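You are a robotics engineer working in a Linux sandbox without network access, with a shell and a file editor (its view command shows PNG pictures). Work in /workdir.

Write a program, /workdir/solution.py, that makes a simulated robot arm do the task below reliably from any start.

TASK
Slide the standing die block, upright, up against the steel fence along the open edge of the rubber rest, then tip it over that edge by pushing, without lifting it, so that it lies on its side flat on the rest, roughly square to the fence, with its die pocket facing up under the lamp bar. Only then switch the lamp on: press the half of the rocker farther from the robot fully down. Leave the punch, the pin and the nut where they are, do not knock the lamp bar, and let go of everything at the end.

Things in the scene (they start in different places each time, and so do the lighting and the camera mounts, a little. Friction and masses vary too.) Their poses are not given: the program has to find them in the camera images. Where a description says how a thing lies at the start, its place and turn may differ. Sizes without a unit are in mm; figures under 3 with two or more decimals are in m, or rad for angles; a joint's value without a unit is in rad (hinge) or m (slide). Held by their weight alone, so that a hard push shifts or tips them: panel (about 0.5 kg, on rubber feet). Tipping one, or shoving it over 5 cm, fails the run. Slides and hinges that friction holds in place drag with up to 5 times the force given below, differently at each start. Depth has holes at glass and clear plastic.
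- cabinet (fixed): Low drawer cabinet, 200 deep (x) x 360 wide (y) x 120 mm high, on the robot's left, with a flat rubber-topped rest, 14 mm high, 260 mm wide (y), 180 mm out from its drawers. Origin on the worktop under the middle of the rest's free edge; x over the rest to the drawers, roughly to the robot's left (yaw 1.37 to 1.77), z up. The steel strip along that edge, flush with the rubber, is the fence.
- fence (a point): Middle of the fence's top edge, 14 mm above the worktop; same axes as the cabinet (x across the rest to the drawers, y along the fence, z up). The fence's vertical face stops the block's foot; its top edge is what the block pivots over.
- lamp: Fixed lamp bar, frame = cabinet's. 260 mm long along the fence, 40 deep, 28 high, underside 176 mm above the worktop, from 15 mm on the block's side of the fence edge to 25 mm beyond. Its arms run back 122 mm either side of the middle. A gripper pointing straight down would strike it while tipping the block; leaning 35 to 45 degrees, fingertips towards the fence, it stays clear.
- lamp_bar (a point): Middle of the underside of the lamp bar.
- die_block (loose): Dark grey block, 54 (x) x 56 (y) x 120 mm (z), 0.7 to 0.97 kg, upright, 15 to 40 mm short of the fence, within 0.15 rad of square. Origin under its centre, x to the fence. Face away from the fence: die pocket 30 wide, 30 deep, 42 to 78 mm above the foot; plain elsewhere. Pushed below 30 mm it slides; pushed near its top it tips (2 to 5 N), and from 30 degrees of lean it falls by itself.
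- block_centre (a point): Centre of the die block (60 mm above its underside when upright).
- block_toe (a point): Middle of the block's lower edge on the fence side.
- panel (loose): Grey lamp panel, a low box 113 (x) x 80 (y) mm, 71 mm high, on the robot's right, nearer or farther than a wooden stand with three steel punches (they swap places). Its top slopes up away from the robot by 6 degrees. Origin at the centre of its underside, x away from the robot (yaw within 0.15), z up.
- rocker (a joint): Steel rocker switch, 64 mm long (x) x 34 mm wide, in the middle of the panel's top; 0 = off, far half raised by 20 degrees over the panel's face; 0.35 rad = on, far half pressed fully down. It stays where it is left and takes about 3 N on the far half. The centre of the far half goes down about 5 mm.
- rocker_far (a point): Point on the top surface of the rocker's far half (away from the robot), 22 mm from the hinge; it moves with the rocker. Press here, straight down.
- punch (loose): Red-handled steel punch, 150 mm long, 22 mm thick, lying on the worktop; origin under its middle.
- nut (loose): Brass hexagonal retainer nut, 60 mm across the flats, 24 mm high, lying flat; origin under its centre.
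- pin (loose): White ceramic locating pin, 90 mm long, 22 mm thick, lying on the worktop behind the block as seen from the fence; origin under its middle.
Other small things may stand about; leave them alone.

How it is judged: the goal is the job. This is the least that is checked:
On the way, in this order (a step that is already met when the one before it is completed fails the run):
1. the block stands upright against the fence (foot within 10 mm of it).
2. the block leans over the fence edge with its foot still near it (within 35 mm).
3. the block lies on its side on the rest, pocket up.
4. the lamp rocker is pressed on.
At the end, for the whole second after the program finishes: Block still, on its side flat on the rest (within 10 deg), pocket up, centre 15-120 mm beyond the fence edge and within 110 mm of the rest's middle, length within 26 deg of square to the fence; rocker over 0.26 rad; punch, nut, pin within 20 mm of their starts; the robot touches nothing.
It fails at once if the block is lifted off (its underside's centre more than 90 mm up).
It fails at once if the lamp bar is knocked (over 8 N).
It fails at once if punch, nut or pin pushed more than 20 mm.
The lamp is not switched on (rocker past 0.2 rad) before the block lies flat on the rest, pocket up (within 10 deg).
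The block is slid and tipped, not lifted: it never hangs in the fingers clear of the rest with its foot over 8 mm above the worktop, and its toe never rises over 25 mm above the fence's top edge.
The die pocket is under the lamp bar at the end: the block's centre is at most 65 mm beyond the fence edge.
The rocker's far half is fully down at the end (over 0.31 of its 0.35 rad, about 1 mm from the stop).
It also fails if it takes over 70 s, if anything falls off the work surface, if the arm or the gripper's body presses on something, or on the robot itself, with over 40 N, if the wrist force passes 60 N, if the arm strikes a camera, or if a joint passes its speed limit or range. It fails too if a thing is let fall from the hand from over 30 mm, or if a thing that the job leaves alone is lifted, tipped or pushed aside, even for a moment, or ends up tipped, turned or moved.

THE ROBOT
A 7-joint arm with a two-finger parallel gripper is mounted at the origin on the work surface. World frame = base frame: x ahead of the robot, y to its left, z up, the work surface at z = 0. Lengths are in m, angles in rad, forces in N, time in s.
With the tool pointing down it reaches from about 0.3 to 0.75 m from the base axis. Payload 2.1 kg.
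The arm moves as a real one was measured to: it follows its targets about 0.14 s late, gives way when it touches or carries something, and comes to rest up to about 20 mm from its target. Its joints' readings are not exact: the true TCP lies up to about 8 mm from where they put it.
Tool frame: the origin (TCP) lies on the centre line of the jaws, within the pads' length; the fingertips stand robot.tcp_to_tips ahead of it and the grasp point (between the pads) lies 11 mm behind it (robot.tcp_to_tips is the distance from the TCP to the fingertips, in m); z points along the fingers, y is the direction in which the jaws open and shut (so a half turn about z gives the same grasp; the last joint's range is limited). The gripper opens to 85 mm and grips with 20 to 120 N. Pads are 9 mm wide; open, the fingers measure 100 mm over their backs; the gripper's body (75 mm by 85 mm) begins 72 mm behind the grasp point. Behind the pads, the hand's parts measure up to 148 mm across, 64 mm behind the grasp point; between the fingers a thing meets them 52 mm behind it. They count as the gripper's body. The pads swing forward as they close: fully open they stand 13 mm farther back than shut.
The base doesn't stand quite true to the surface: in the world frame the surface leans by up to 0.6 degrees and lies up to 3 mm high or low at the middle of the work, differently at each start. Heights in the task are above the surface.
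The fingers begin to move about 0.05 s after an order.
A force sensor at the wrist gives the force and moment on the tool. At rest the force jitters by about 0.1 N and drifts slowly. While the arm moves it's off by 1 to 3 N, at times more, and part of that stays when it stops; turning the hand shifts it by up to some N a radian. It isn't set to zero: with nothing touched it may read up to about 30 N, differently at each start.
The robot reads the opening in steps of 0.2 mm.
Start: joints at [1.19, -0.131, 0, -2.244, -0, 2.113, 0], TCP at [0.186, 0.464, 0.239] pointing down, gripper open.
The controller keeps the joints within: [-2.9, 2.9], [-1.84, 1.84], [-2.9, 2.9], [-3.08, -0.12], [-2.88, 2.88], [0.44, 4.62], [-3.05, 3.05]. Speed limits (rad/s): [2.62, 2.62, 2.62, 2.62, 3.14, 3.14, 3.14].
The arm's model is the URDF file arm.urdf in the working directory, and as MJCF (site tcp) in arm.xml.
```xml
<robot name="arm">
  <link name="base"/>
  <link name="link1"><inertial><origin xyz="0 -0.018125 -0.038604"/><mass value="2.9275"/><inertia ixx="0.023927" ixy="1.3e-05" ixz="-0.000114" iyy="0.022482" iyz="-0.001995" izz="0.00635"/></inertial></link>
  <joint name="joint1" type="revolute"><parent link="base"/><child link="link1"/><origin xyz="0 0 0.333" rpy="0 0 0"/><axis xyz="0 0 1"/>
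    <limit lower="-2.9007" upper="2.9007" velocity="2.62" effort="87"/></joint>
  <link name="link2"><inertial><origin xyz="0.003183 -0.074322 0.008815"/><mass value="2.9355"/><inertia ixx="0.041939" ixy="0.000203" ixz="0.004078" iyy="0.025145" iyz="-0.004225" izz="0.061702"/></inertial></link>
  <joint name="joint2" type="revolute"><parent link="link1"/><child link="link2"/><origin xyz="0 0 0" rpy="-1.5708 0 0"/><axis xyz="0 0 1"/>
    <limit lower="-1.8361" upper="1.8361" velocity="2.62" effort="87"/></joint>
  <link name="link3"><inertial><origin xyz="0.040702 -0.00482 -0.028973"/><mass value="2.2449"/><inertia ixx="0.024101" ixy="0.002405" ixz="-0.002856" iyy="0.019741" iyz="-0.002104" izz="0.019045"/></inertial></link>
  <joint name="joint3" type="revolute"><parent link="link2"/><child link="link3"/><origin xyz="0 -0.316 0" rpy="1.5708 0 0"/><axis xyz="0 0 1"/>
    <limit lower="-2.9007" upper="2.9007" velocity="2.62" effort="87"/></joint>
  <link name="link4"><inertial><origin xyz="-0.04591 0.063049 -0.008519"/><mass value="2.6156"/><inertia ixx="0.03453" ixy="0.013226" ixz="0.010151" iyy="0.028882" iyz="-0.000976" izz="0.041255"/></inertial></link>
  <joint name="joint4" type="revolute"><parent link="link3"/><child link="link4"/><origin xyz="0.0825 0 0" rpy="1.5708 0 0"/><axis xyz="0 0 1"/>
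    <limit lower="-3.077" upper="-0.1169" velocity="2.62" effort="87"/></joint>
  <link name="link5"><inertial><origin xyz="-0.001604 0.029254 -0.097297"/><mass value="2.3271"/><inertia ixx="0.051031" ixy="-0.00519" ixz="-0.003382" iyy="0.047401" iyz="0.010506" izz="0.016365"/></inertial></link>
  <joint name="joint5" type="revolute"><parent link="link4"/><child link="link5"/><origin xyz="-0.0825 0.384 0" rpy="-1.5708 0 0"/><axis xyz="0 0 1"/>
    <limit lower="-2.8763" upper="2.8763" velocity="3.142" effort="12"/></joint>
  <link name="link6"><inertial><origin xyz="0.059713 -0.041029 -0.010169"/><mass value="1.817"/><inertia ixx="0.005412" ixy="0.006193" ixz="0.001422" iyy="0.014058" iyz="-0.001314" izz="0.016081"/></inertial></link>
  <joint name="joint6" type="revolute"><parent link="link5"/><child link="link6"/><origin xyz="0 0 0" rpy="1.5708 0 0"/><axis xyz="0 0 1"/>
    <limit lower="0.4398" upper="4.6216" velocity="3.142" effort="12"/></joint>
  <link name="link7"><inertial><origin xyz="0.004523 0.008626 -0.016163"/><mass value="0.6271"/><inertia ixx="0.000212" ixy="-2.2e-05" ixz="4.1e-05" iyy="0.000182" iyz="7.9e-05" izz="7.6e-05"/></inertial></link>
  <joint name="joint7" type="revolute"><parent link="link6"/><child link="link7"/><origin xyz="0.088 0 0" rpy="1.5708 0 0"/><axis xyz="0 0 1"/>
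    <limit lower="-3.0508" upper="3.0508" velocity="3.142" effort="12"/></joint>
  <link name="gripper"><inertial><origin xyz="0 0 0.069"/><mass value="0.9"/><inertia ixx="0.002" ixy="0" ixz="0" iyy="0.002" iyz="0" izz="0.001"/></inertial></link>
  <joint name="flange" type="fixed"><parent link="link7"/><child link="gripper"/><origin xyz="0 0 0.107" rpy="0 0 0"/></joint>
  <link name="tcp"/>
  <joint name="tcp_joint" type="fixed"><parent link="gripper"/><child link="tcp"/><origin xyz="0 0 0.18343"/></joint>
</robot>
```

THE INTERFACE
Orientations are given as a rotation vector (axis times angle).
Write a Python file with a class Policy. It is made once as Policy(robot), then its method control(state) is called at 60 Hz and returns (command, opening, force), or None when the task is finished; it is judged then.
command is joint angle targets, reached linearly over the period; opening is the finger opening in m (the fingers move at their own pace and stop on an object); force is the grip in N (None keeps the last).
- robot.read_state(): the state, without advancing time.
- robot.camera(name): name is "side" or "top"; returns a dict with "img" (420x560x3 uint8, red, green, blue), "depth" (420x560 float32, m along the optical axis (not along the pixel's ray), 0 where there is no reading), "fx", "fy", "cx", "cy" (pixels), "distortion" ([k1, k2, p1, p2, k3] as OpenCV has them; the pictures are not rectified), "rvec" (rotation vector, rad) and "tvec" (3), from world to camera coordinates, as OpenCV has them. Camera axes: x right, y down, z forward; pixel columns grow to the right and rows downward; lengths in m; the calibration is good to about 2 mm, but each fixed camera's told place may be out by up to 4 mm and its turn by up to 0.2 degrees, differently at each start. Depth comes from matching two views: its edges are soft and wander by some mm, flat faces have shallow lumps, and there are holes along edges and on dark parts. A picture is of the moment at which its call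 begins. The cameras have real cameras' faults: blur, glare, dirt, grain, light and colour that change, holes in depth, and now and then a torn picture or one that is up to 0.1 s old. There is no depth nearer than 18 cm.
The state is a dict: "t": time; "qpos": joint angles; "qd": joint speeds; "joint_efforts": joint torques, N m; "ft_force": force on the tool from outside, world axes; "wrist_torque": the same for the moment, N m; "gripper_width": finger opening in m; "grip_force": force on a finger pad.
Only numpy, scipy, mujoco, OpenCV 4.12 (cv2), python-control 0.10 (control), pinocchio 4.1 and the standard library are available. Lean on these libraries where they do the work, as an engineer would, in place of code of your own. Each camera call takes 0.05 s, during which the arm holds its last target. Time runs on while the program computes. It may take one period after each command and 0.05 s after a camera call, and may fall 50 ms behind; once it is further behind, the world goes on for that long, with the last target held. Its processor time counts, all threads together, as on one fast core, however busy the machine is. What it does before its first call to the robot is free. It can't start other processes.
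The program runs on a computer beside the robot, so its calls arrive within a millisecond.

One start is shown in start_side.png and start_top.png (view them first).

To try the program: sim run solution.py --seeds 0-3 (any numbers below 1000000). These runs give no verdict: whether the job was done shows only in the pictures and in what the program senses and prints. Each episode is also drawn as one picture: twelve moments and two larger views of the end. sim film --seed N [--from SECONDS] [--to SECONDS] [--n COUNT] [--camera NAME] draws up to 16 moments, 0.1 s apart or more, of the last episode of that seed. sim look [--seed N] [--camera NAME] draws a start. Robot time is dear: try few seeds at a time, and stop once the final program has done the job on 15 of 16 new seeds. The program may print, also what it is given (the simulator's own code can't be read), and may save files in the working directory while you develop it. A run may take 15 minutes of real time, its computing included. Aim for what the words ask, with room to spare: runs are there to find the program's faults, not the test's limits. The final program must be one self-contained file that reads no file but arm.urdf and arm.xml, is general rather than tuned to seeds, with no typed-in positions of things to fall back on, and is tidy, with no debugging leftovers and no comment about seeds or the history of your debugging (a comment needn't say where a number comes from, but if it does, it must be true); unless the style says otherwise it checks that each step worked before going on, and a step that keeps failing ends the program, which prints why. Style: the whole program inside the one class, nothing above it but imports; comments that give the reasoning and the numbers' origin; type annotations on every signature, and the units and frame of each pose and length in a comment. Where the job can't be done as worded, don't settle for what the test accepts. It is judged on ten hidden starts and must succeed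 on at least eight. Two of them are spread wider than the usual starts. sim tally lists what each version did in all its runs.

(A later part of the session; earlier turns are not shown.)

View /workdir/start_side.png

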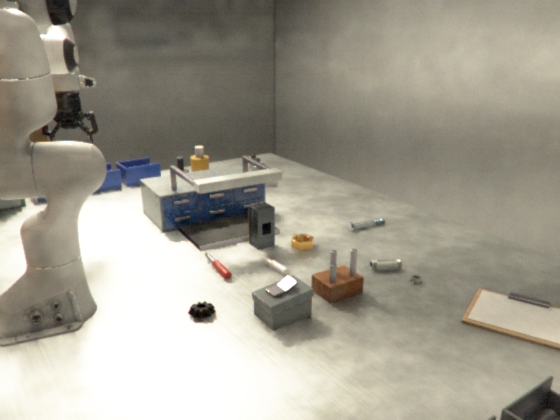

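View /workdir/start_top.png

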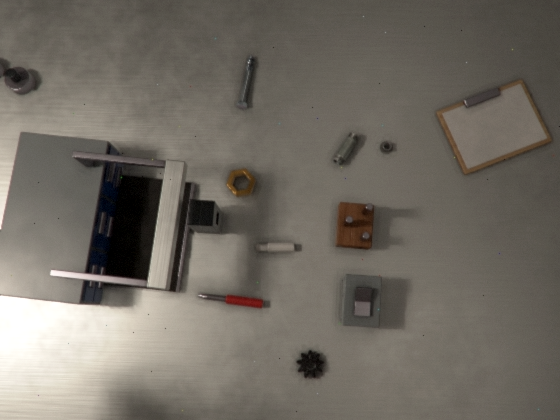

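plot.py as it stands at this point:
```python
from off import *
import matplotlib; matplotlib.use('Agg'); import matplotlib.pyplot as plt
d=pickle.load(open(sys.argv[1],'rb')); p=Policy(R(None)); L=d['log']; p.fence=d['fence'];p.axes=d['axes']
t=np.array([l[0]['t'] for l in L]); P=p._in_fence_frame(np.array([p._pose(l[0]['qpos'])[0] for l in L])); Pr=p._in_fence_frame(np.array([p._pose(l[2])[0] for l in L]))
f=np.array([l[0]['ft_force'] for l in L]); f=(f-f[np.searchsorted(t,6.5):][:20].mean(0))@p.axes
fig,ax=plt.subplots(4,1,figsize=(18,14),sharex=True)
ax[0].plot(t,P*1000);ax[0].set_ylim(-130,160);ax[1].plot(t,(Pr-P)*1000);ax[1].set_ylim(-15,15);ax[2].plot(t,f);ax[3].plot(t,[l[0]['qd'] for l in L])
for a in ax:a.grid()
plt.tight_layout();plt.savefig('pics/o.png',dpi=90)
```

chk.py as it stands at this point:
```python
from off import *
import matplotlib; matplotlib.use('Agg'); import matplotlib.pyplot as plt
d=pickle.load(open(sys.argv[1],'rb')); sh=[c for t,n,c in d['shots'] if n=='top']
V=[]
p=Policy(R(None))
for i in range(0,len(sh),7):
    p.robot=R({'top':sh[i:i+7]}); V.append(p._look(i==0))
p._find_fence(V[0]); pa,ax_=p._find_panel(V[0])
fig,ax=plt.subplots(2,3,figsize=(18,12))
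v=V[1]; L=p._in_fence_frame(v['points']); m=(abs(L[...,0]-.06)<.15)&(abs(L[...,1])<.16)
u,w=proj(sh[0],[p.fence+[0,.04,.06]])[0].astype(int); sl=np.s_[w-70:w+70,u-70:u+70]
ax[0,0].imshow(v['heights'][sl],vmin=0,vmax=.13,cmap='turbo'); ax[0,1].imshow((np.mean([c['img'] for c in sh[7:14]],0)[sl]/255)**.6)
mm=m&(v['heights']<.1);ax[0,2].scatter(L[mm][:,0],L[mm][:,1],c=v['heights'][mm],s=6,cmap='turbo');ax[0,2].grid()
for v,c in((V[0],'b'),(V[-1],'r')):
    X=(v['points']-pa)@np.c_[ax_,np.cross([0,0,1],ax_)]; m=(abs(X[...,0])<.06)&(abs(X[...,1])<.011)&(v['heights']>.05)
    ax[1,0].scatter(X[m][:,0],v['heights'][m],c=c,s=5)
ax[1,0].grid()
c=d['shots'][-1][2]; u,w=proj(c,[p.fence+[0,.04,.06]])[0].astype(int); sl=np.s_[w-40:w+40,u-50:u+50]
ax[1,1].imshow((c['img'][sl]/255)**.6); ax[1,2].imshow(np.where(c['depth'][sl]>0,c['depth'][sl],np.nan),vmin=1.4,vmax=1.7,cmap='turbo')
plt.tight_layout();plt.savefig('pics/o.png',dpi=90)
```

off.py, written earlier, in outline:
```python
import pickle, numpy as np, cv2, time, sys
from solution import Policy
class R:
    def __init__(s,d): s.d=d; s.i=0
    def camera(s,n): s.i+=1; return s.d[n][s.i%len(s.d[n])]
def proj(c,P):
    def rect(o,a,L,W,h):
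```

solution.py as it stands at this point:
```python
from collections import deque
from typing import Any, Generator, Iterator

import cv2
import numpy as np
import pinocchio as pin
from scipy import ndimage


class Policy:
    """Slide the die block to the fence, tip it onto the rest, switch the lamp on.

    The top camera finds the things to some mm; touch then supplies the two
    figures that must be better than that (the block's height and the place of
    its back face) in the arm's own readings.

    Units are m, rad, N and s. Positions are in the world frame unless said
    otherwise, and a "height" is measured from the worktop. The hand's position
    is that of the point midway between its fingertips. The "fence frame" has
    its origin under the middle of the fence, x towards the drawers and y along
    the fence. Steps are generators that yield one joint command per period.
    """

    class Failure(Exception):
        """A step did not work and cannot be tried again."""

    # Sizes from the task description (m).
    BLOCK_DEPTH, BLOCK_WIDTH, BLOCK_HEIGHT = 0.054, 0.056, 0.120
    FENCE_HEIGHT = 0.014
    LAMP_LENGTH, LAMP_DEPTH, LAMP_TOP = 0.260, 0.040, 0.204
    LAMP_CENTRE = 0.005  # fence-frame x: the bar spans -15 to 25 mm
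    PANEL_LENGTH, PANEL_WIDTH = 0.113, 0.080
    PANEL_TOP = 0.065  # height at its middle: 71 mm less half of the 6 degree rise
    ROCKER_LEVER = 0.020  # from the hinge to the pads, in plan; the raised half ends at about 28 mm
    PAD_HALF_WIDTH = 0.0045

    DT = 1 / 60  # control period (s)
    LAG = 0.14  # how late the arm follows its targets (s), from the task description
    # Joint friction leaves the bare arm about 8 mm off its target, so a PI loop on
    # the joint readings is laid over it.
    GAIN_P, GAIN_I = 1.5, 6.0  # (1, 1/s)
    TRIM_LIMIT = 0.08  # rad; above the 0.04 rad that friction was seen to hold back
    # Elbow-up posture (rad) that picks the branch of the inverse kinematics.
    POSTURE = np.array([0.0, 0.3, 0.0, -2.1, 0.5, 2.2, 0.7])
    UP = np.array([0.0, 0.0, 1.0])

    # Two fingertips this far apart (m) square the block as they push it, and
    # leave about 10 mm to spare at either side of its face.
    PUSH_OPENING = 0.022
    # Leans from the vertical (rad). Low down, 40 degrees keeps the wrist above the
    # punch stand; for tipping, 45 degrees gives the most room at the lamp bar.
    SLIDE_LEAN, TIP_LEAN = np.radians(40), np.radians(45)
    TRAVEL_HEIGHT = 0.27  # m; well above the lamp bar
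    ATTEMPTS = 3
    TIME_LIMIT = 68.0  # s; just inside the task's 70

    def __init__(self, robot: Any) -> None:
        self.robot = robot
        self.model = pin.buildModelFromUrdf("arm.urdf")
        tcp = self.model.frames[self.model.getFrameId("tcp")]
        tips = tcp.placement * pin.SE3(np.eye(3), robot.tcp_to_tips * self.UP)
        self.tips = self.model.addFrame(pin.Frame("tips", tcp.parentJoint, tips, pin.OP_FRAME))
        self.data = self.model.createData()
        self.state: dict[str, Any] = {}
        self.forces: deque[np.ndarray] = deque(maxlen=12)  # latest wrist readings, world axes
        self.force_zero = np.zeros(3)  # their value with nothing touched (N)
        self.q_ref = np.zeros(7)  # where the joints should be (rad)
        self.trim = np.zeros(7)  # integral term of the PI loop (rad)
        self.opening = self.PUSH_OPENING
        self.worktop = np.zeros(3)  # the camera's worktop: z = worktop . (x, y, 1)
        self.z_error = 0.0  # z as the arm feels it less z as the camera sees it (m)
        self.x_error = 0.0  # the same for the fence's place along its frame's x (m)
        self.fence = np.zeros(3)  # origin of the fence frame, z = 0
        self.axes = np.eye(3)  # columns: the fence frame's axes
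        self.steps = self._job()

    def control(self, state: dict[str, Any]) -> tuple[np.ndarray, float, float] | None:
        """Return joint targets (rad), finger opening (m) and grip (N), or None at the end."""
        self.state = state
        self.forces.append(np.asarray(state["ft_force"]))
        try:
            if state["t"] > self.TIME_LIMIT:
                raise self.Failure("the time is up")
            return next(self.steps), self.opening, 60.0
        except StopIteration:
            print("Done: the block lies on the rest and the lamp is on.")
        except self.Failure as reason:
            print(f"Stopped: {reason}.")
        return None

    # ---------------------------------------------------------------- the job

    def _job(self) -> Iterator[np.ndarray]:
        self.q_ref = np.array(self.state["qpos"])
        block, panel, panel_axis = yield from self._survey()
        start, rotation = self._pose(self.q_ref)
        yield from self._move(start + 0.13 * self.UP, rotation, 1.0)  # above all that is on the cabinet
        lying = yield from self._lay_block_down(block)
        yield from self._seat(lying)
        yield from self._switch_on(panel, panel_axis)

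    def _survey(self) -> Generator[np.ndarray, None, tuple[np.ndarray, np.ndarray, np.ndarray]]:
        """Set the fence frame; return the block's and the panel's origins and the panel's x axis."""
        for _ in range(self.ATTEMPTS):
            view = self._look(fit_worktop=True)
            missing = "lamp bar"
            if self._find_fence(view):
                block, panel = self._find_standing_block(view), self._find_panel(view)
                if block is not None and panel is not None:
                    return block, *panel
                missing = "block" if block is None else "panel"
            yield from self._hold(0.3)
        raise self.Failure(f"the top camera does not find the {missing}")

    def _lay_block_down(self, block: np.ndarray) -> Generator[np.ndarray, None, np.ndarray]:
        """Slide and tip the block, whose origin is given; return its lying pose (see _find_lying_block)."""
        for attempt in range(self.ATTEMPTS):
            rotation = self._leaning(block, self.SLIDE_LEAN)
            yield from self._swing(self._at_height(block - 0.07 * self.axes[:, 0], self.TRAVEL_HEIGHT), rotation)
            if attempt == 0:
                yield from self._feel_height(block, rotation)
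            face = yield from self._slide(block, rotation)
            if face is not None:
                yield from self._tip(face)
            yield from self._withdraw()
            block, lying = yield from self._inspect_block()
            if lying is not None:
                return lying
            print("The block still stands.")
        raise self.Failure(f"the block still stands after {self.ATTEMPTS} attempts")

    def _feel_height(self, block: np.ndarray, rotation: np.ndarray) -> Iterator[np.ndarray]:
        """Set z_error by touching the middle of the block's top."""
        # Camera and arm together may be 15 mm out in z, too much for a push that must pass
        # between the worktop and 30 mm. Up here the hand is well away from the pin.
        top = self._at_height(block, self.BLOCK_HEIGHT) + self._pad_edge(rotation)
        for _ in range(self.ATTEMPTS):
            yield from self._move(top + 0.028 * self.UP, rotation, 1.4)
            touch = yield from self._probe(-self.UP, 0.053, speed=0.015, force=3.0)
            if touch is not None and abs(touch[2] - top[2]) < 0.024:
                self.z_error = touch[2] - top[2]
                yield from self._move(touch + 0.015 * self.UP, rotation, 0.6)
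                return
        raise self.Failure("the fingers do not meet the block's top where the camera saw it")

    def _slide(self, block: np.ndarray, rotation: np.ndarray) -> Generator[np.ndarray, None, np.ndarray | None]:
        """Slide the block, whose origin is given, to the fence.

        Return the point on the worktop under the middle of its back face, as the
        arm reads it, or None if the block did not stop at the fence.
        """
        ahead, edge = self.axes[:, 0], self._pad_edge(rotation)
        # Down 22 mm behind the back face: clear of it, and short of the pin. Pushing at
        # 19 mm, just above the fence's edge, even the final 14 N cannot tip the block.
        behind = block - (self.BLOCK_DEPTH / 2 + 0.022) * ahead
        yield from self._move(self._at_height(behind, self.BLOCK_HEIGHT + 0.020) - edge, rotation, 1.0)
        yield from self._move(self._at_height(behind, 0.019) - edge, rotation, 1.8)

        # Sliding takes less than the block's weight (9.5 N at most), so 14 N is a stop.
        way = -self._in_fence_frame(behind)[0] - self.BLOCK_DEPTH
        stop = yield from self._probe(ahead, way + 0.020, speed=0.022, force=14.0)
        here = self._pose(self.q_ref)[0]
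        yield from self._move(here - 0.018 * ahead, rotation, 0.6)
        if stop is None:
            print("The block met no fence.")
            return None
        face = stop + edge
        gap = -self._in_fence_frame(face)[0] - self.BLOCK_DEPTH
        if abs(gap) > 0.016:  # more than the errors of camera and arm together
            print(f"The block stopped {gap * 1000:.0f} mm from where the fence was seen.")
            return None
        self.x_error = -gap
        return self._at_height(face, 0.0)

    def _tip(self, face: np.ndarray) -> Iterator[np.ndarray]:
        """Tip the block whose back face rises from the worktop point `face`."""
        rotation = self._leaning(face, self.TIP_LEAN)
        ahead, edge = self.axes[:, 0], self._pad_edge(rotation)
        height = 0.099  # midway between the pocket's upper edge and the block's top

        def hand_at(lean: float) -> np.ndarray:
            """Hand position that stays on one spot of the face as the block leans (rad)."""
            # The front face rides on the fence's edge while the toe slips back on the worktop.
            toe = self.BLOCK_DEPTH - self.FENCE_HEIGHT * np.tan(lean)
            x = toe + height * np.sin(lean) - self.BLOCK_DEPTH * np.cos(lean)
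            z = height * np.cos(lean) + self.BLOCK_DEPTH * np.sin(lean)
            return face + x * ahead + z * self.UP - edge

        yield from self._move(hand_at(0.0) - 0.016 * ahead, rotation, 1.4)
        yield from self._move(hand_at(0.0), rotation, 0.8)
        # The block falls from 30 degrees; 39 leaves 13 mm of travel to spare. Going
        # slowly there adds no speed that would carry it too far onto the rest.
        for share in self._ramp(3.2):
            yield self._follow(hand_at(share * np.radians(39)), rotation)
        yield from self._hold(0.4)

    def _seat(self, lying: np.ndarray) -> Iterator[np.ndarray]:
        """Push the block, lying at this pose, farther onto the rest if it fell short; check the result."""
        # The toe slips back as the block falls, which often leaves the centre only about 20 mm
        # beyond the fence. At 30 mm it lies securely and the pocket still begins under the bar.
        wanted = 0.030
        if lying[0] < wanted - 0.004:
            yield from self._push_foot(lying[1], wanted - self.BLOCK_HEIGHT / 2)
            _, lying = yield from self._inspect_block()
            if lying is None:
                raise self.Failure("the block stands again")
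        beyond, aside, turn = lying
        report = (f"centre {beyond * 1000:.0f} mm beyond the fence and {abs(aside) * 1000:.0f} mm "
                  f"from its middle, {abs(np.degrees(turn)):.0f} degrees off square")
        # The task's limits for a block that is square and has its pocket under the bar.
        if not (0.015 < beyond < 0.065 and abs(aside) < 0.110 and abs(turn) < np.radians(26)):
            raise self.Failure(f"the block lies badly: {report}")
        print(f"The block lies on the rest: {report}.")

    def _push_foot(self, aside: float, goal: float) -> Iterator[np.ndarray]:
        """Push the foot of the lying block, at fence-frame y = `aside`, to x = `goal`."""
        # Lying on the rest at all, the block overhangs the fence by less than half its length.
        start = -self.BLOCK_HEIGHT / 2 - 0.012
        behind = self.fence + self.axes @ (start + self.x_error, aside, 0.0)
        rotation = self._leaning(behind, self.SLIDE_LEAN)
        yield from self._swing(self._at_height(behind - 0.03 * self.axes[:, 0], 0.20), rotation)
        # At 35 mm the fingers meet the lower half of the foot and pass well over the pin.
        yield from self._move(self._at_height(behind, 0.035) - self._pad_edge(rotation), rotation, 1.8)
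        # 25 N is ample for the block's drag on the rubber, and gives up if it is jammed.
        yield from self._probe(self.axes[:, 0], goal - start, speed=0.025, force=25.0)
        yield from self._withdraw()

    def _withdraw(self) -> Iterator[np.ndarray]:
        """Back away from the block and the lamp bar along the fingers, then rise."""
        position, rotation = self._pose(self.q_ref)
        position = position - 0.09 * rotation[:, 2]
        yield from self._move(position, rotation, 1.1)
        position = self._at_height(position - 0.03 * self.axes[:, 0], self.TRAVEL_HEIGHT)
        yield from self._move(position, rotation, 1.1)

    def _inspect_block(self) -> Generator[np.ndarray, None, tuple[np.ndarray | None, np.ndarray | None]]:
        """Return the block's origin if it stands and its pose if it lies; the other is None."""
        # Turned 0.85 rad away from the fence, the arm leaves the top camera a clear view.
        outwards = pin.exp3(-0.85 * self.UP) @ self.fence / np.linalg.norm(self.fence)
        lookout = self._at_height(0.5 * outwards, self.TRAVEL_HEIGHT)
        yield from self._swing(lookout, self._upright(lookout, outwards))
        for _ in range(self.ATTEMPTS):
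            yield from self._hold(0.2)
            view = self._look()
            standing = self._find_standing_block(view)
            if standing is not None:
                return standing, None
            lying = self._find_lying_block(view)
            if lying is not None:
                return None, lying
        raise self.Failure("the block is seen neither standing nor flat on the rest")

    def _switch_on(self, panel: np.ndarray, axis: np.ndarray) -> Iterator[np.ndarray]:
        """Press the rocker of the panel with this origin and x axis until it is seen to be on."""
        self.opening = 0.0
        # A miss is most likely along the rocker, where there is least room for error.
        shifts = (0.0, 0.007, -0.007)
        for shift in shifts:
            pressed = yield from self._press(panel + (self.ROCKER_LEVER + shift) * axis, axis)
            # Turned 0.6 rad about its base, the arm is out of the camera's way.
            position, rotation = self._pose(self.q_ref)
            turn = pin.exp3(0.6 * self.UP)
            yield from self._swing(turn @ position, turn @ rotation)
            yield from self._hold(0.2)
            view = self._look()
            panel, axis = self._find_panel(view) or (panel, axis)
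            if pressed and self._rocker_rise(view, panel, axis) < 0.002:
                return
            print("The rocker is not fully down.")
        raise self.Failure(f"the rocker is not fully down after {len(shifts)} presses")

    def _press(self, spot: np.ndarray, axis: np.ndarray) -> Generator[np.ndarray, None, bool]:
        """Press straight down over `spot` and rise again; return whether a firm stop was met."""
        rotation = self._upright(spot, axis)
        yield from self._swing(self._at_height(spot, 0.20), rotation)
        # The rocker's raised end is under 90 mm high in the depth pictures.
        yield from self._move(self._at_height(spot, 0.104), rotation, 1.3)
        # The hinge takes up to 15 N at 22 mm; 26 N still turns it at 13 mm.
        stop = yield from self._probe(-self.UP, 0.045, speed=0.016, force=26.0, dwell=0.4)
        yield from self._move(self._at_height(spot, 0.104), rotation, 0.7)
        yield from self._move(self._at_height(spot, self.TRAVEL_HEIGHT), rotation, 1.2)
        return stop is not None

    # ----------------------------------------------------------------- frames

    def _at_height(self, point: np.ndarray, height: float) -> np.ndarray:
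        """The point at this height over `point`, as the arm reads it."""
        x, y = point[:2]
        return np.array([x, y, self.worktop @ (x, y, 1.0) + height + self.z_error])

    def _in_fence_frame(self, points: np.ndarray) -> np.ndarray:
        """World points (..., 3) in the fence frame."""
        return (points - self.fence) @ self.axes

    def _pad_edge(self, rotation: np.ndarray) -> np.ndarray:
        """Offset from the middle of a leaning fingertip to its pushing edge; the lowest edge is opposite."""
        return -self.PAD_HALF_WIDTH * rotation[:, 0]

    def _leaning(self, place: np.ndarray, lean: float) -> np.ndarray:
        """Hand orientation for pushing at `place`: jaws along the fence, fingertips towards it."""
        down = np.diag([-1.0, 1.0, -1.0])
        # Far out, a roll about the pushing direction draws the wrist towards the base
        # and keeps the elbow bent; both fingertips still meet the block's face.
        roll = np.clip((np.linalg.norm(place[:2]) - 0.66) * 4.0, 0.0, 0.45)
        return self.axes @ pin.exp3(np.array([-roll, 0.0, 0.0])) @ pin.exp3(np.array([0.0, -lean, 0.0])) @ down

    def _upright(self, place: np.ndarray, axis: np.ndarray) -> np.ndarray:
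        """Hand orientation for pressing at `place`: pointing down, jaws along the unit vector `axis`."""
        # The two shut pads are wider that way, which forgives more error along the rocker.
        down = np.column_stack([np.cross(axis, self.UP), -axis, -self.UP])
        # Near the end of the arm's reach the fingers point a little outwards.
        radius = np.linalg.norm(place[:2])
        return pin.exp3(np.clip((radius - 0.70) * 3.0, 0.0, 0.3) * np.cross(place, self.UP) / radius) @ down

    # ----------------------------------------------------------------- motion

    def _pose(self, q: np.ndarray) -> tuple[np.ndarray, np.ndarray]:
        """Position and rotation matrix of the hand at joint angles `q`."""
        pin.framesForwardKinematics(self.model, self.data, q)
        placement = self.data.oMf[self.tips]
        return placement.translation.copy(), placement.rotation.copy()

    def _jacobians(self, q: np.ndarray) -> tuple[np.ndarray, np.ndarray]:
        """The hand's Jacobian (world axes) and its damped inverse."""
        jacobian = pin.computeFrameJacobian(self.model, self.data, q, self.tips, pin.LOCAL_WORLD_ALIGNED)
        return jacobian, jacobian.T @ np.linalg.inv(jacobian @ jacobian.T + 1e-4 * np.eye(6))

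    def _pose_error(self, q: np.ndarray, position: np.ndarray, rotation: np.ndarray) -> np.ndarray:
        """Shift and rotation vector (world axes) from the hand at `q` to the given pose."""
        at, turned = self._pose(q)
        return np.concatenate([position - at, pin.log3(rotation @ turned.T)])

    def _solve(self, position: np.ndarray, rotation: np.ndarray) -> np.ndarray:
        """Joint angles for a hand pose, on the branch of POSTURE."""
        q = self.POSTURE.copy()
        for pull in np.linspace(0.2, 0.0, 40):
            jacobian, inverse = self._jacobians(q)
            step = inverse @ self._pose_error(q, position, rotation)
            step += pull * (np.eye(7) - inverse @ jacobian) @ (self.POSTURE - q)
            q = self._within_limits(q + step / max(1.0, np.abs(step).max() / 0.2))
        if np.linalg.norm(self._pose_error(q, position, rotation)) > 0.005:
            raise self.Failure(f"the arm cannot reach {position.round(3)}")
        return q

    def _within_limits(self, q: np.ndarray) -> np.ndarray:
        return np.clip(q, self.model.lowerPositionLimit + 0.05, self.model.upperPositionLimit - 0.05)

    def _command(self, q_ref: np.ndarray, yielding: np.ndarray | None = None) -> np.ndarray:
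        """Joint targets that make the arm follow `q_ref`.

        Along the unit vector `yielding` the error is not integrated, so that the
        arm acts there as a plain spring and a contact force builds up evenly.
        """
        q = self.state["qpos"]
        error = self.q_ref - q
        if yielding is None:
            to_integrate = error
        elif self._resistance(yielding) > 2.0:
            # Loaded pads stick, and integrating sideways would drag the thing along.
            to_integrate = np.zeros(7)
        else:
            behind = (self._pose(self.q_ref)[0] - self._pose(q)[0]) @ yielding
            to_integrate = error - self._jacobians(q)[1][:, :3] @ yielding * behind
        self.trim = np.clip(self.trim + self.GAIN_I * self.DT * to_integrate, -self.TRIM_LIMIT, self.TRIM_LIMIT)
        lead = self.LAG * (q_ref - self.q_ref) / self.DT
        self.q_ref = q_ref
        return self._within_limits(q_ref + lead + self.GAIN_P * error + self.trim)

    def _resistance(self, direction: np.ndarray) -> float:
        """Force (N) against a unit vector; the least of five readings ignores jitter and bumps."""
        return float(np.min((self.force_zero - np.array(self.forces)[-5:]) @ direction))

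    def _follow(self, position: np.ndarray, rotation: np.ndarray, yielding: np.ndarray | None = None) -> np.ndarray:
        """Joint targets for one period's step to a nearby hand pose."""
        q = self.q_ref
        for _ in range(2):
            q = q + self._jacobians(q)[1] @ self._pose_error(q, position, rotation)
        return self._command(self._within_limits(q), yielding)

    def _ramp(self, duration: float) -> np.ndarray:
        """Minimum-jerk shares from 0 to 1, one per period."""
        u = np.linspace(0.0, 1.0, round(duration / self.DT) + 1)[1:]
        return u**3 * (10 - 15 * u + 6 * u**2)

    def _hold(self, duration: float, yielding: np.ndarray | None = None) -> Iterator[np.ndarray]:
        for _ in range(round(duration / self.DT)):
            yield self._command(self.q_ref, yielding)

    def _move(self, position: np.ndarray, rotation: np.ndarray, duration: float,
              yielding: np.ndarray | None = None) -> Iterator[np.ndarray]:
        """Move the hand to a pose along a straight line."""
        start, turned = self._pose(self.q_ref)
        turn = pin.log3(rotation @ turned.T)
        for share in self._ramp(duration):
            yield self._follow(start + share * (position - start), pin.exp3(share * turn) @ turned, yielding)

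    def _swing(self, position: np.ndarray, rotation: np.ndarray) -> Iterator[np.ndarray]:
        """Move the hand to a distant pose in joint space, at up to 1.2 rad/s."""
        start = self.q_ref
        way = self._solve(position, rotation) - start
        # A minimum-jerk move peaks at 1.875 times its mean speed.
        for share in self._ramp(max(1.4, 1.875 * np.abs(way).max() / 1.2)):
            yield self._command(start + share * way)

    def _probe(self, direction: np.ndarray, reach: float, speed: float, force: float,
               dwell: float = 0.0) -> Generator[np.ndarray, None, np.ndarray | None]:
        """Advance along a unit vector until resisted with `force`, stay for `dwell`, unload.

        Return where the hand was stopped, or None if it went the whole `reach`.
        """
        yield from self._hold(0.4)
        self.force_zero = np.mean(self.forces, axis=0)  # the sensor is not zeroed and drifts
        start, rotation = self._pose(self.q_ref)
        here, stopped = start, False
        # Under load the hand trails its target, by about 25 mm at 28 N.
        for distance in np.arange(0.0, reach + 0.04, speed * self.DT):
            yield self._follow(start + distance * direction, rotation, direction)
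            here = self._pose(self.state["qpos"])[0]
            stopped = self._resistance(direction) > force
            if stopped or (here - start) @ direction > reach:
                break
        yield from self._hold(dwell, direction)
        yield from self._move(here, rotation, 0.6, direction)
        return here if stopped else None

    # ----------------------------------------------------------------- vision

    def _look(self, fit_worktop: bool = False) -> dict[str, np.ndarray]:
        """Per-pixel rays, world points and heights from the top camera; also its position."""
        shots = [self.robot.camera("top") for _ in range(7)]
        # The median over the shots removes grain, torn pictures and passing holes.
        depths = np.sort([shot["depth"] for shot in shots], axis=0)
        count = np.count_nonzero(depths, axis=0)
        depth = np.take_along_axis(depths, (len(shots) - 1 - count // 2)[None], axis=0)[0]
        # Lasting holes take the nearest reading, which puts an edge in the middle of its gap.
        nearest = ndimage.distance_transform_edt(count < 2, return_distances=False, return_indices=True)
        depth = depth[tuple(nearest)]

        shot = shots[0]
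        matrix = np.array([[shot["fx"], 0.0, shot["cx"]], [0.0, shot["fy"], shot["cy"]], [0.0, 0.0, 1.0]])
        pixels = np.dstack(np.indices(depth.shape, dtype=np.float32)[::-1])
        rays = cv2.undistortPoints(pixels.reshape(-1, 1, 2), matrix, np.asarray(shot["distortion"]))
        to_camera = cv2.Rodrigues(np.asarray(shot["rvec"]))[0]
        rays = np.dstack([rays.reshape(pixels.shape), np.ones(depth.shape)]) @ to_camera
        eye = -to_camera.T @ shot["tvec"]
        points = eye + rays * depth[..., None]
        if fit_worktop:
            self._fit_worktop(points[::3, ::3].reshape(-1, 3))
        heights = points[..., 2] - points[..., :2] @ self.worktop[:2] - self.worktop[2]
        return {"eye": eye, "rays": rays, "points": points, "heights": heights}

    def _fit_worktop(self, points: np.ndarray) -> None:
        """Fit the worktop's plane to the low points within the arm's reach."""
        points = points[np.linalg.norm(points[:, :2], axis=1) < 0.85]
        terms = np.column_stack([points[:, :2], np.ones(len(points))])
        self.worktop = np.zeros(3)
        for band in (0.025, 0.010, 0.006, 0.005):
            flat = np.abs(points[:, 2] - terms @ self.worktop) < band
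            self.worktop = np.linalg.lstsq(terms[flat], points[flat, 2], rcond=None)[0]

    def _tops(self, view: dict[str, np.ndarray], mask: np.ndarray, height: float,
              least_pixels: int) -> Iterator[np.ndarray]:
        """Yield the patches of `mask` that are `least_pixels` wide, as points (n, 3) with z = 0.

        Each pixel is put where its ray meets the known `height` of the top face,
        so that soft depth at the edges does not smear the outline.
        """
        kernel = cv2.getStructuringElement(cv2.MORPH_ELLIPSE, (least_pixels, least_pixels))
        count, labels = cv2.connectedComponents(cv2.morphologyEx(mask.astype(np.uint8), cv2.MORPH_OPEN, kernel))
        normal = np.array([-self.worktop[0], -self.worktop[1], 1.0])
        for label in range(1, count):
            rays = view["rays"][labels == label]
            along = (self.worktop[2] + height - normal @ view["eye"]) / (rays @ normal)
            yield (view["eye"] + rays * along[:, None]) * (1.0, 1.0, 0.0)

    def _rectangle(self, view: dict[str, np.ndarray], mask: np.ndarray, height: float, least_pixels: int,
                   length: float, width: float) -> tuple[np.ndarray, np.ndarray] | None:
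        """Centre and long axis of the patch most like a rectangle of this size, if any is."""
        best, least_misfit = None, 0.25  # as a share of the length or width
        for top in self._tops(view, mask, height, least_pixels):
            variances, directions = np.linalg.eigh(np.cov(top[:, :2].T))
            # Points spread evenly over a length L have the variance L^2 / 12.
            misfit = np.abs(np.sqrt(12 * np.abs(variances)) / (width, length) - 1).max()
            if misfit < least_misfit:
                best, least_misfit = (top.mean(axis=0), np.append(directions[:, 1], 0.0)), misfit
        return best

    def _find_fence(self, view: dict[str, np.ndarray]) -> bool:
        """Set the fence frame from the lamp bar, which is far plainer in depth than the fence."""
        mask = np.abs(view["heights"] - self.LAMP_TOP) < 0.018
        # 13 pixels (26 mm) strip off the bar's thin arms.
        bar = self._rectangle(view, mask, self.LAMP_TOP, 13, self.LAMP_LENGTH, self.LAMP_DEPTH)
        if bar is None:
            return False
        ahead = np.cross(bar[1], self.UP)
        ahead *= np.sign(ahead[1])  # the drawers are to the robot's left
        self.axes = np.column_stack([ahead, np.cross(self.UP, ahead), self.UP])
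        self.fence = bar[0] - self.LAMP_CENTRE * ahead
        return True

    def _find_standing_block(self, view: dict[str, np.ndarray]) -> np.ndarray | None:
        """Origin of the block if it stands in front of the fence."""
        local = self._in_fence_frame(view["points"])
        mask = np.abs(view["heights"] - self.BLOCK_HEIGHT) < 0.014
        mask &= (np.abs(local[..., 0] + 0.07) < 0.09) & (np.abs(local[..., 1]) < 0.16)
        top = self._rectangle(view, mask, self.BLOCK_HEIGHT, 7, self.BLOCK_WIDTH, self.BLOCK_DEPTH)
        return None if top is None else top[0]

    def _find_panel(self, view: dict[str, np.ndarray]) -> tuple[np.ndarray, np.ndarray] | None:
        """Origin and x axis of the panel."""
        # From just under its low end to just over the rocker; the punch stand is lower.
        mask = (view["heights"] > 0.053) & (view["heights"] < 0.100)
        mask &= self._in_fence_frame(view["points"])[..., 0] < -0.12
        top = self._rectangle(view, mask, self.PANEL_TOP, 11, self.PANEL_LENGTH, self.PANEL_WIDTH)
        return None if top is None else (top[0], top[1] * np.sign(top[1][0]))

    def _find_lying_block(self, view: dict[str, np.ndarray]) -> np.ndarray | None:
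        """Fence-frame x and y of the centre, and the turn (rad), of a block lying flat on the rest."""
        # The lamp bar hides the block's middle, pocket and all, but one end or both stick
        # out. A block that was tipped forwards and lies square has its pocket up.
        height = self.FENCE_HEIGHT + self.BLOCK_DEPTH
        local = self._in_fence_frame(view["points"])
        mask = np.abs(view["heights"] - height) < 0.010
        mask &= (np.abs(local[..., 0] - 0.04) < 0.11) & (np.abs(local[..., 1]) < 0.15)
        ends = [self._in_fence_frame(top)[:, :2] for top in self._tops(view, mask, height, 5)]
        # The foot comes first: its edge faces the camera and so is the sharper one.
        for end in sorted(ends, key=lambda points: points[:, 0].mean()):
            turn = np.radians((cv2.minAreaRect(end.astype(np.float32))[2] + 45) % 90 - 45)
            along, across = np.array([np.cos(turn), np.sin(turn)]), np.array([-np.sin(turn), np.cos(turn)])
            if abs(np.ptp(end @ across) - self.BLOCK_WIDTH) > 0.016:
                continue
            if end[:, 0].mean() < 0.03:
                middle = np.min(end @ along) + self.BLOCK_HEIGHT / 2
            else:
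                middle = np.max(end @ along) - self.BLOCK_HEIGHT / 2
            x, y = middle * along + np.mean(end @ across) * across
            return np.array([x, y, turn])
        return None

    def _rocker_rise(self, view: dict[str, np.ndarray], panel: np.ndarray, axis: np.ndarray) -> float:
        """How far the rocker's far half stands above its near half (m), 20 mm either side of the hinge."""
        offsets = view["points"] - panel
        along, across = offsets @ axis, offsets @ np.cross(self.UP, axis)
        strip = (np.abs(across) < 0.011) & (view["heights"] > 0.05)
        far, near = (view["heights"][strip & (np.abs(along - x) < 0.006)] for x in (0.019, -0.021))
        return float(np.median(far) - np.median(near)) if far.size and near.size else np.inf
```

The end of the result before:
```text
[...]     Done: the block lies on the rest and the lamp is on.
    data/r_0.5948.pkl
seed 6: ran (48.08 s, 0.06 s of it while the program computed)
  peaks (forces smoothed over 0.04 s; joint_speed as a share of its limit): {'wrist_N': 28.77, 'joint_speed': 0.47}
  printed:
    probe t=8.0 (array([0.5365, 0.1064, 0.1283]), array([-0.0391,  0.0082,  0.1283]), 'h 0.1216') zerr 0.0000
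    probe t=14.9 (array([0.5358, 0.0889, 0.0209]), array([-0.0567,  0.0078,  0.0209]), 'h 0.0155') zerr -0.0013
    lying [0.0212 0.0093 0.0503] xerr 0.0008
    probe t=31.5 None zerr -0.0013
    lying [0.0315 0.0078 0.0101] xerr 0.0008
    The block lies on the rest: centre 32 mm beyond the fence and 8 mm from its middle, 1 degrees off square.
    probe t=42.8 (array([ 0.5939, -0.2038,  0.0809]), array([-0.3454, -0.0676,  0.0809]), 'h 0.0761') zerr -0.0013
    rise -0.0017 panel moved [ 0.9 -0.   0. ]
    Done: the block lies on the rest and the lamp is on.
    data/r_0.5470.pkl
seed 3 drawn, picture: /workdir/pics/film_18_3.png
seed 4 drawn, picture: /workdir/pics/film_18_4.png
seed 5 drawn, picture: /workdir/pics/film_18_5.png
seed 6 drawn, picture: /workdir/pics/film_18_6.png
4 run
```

```bash
cd /workdir; python plot.py data/r_0.5470.pkl; cp pics/o.png pics/o1.png; python chk.py data/r_0.7086.pkl
```

View /workdir/pics/o1.png

View /workdir/pics/film_18_6.png

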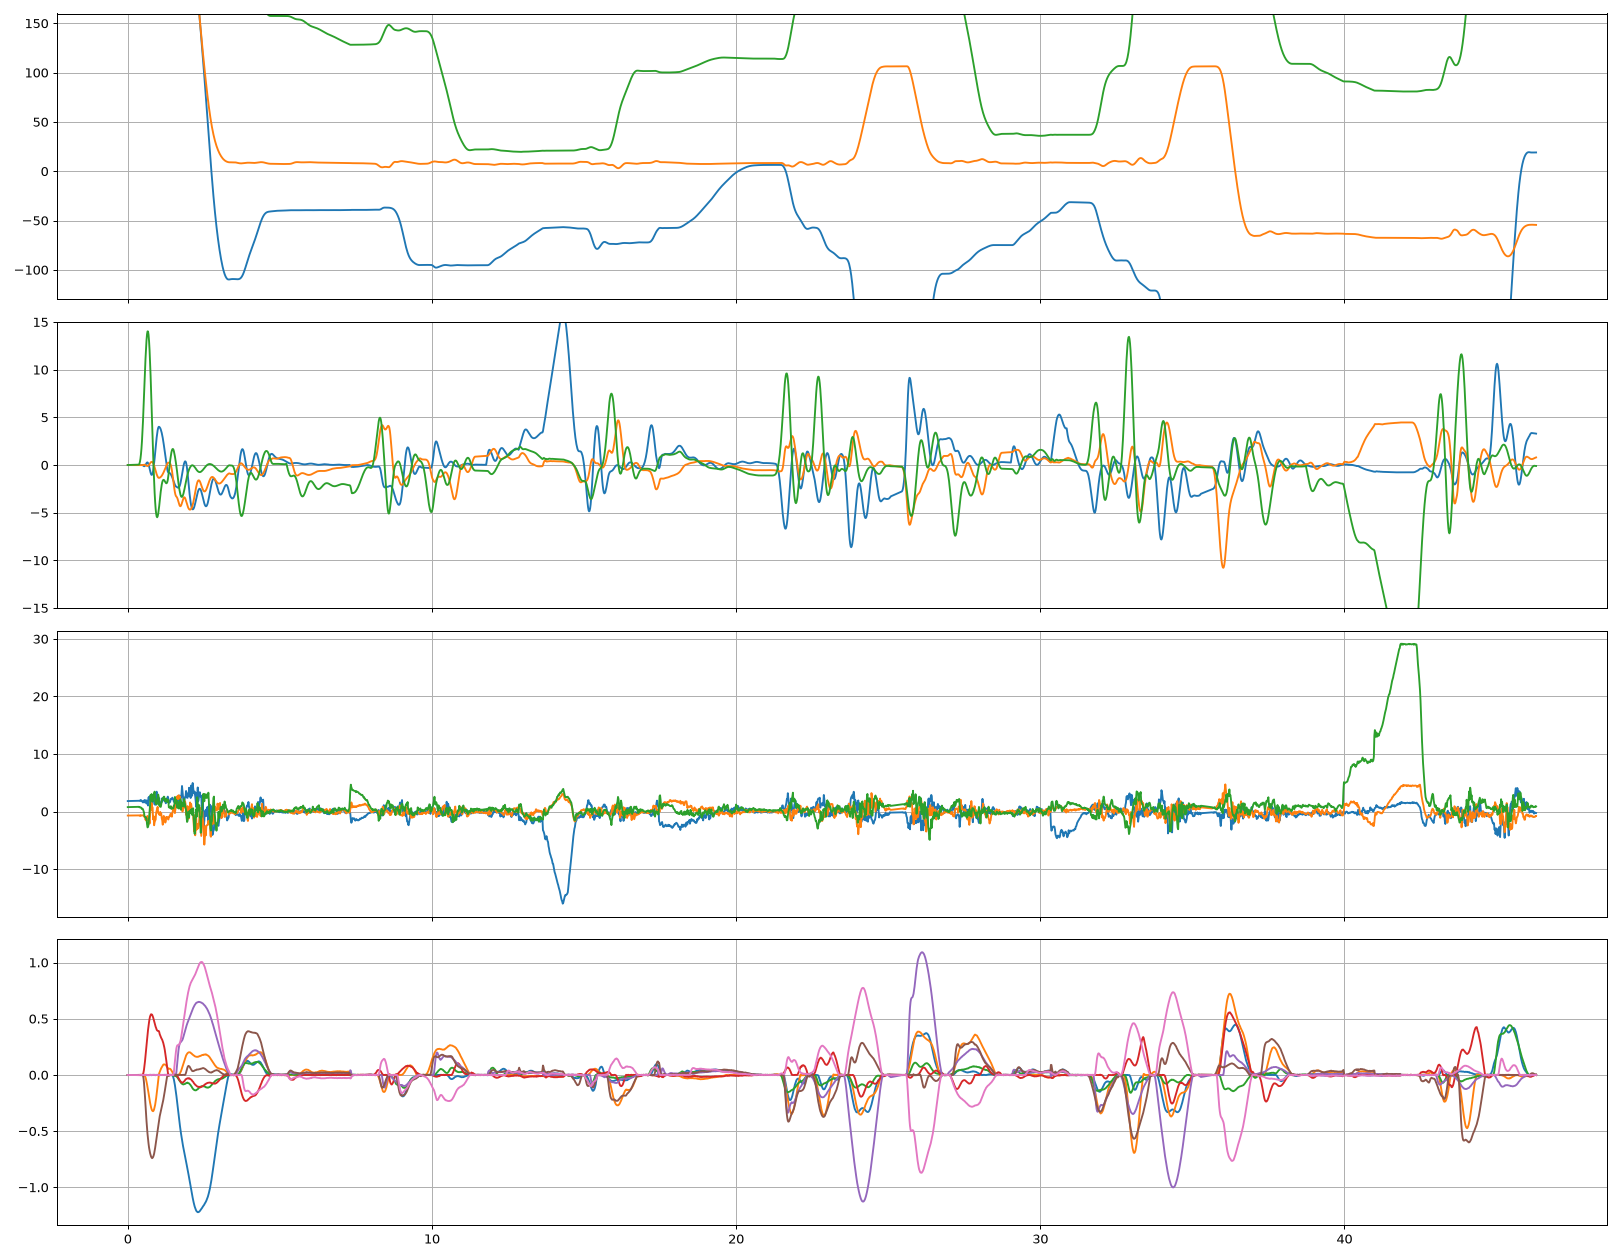

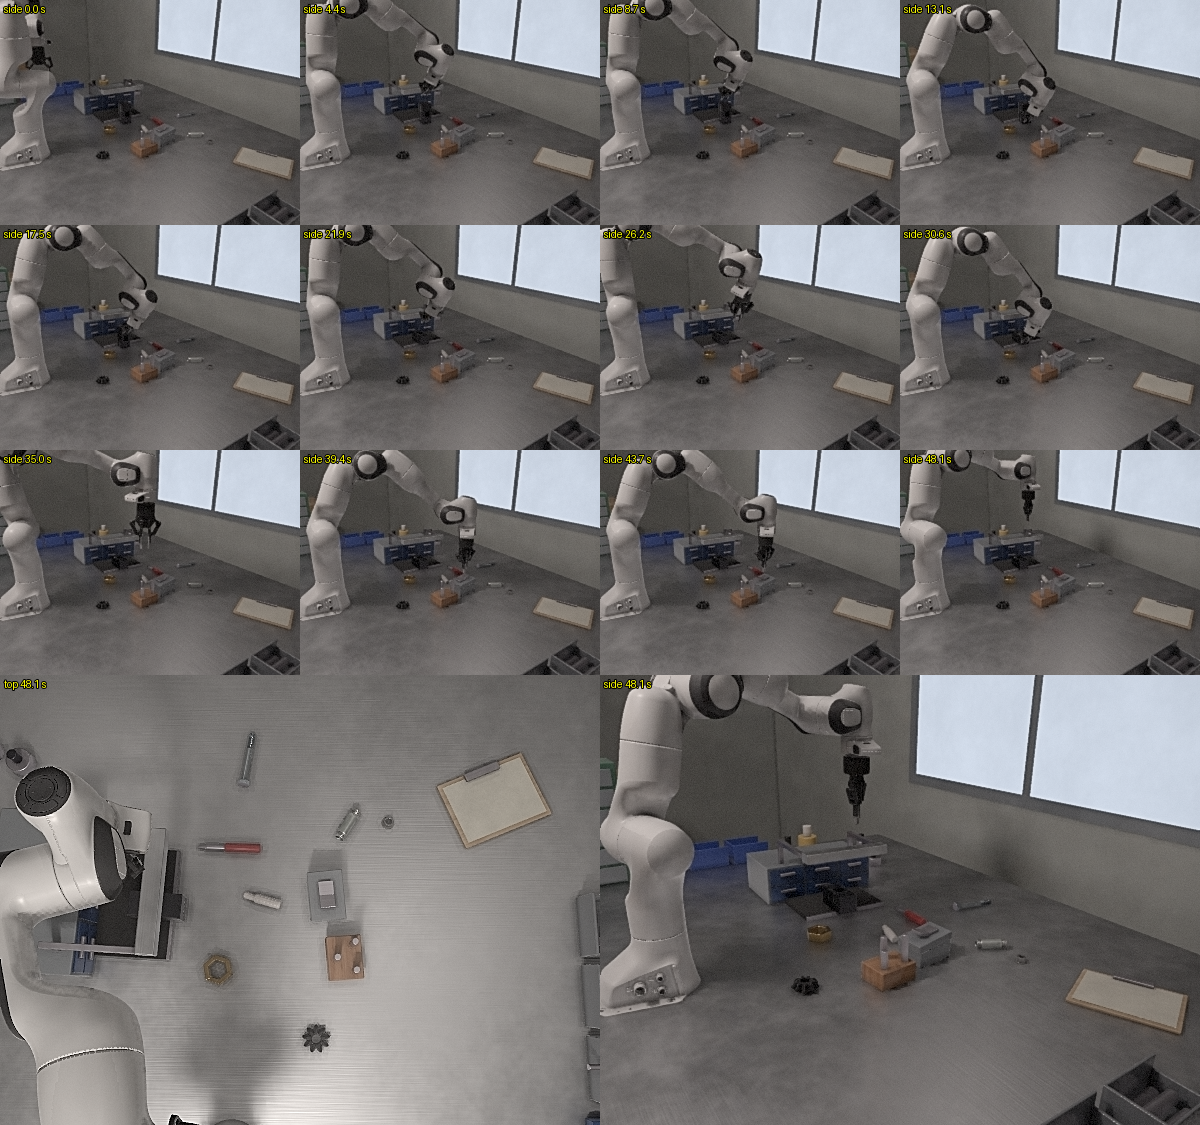

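```bash
cd /workdir; python - <<'E'
s=open('solution.py').read()
def rep(a,b):
    global s
    assert s.count(a)==1,a; s=s.replace(a,b)
rep('''    # Two fingertips this far apart (m) square the block as they push it, and
    # leave about 10 mm to spare at either side of its face.''','''    # Two fingertips this far apart (m) square the block as they push it, and are
    # still on its 56 mm face if the hand is 10 mm to one side.''')
rep("39 leaves 13 mm","39 leaves 14 mm")
rep("# The two shut pads are wider that way, which forgives more error along the rocker.","# With one pad behind the other along the rocker, one of them is likelier to be well placed.")
rep('''            if pressed and self._rocker_rise(view, panel, axis) < 0.002:''','''            # The camera measures about +12 mm when off and -3 mm when on, good to about 1 mm.
            # That shows it flipped; the firm stop shows that it went all the way.
            if pressed and self._rocker_rise(view, panel, axis) < 0.001:''')
open('solution.py','w').write(s)
E
cat > stats.py <<'E'
from off import *
import glob
np.set_printoptions(precision=3,suppress=True,linewidth=170)
class P(Policy):
    def _rectangle(s,v,mask,h,lp,L,W):
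        o=[]
        for top in s._tops(v,mask,h,lp):
            o.append((np.sqrt(12*abs(np.linalg.eigvalsh(np.cov(top[:,:2].T))))/(W,L)-1).round(2))
        print(o,end=' | '); return super()._rectangle(v,mask,h,lp,L,W)
for fn in sorted(glob.glob(sys.argv[1])):
    d=pickle.load(open(fn,'rb'))
    sh=d['top'] if 'top' in d else [c for t,n,c in d['shots']][:7]
    p=P(R({'top':sh})); v=p._look(True); p._find_fence(v); b=p._find_standing_block(v); pa=p._find_panel(v)
    u,w=proj(sh[0],[p._at_height(b,.12)])[0].astype(int); cnt=np.count_nonzero([c['depth'][w-11:w+11,u-11:u+11] for c in sh],axis=0)
    x=''
    if 'log' in d: x=max(p._pose(l[0]['qpos'])[0][2]-p._pose(l[2])[0][2] for l in d['log'])
    print('holes',(cnt<2).mean().round(2),(1-cnt.mean()/len(sh)).round(2),'rise',round(p._rocker_rise(v,*pa),4),x)
E
python stats.py 'data/[sr]*.pkl'
cat solution.py dbg_tail.py > fault.py; cat >> fault.py <<'E'
_B2=Policy
class Policy(_B2):
    n1=0;n2=0
    def _tip(s,f):
        s.n1+=1
        if s.n1>1: yield from super()._tip(f)
    def _seat(s,l):
        print(l); yield from ()
    def _press(s,spot,axis):
        s.n2+=1
        return (yield from super()._press(spot-(0.019*axis if s.n2==1 else 0),axis))
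E
sim run fault.py --seeds 7
```

```text
[array([ 0.09, -0.04])] | [array([-0.08, -0.04])] | [array([-0.1 , -0.07])] | holes 0.0 0.1 rise 0.0128 0.023950114344228668
[array([ 0.06, -0.06])] | [array([-0.1 , -0.05])] | [array([-0.09, -0.08])] | holes 0.0 0.21 rise 0.0108 0.02114040043246057
[array([ 0.07, -0.01])] | [array([-0.07, -0.04])] | [array([-0.1 , -0.05])] | holes 0.0 0.0 rise 0.0095 0.021786860947818842
[array([ 0.05, -0.04])] | [array([-0.03, -0.04])] | [array([-0.1 , -0.06])] | holes 0.01 0.11 rise 0.0096 0.022575309408317867
[array([ 0.07, -0.03])] | [array([-0.09, -0.04])] | [array([-0.05, -0.07])] | holes 0.0 0.07 rise 0.0113 0.021008210939063965
[array([ 0.04, -0.03])] | [array([-0.03, -0.06])] | [array([-0.06, -0.09])] | holes 0.01 0.13 rise 0.0117 0.022303604596205395
[array([ 0.08, -0.02])] | [array([-0.04, -0.04])] | [array([-0.06, -0.05])] | holes 0.03 0.24 rise 0.0118 0.02154091270032804
[array([ 0.09, -0.04])] | [array([-0.09, -0.03])] | [array([-0.09, -0.07])] | holes 0.0 0.07 rise 0.0116 
[array([ 0.06, -0.02])] | [array([-0.1 , -0.06])] | [array([-0.06, -0.08])] | holes 0.0 0.06 rise 0.0119 
[array([ 0.05, -0.05])] | [array([-0.03, -0.03])] | [array([-0.1 , -0.06])] | holes 0.02 0.14 rise 0.0104 
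[array([ 0.07, -0.02])] | [array([-0.07, -0.07])] | [array([-0.1 , -0.06]), array([-0.75, -0.8 ])] | holes 0.0 0.01 rise 0.0097 
[array([ 0.07, -0.02])] | [array([-0.06, -0.03])] | [array([-0.07, -0.06])] | holes 0.04 0.22 rise 0.0113 
[array([ 0.04, -0.04])] | [array([-0.04, -0.06])] | [array([-0.06, -0.08])] | holes 0.02 0.15 rise 0.0117 
[array([ 0.06, -0.06])] | [array([-0.09, -0.05])] | [array([-0.1 , -0.08])] | holes 0.0 0.17 rise 0.0105 
[array([ 0.03, -0.02])] | [array([-0.12, -0.03])] | [array([-0.04, -0.09])] | holes 0.0 0.12 rise 0.0089 
seed 7: ran (50.15 s)
  peaks (forces smoothed over 0.04 s; joint_speed as a share of its limit): {'wrist_N': 30.03, 'joint_speed': 0.46}
  printed:
    probe t=7.7 (array([0.468 , 0.0235, 0.1275]), array([-0.0566,  0.0303,  0.1275]), 'h 0.1280') zerr 0.0000
    probe t=15.4 (array([0.4683, 0.0233, 0.0202]), array([-0.0568,  0.03  ,  0.0202]), 'h 0.0156') zerr 0.0051
    The block still stands.
    probe t=27.3 (array([0.4694, 0.0232, 0.0195]), array([-0.0568,  0.029 ,  0.0195]), 'h 0.0149') zerr 0.0051
    lying [ 0.0226  0.0265 -0.0087] xerr 0.0007
    [ 0.02262469  0.02652732 -0.00873237]
    probe t=45.0 (array([ 0.3886, -0.3591,  0.076 ]), array([-0.4455,  0.0688,  0.076 ]), 'h 0.0750') zerr 0.0051
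    rise -0.0024 panel moved [-0.7  0.2  0. ]
    Done: the block lies on the rest and the lamp is on.
    data/r_0.5042.pkl
seed 7 drawn, picture: /workdir/pics/film_19_7.png
1 run
```

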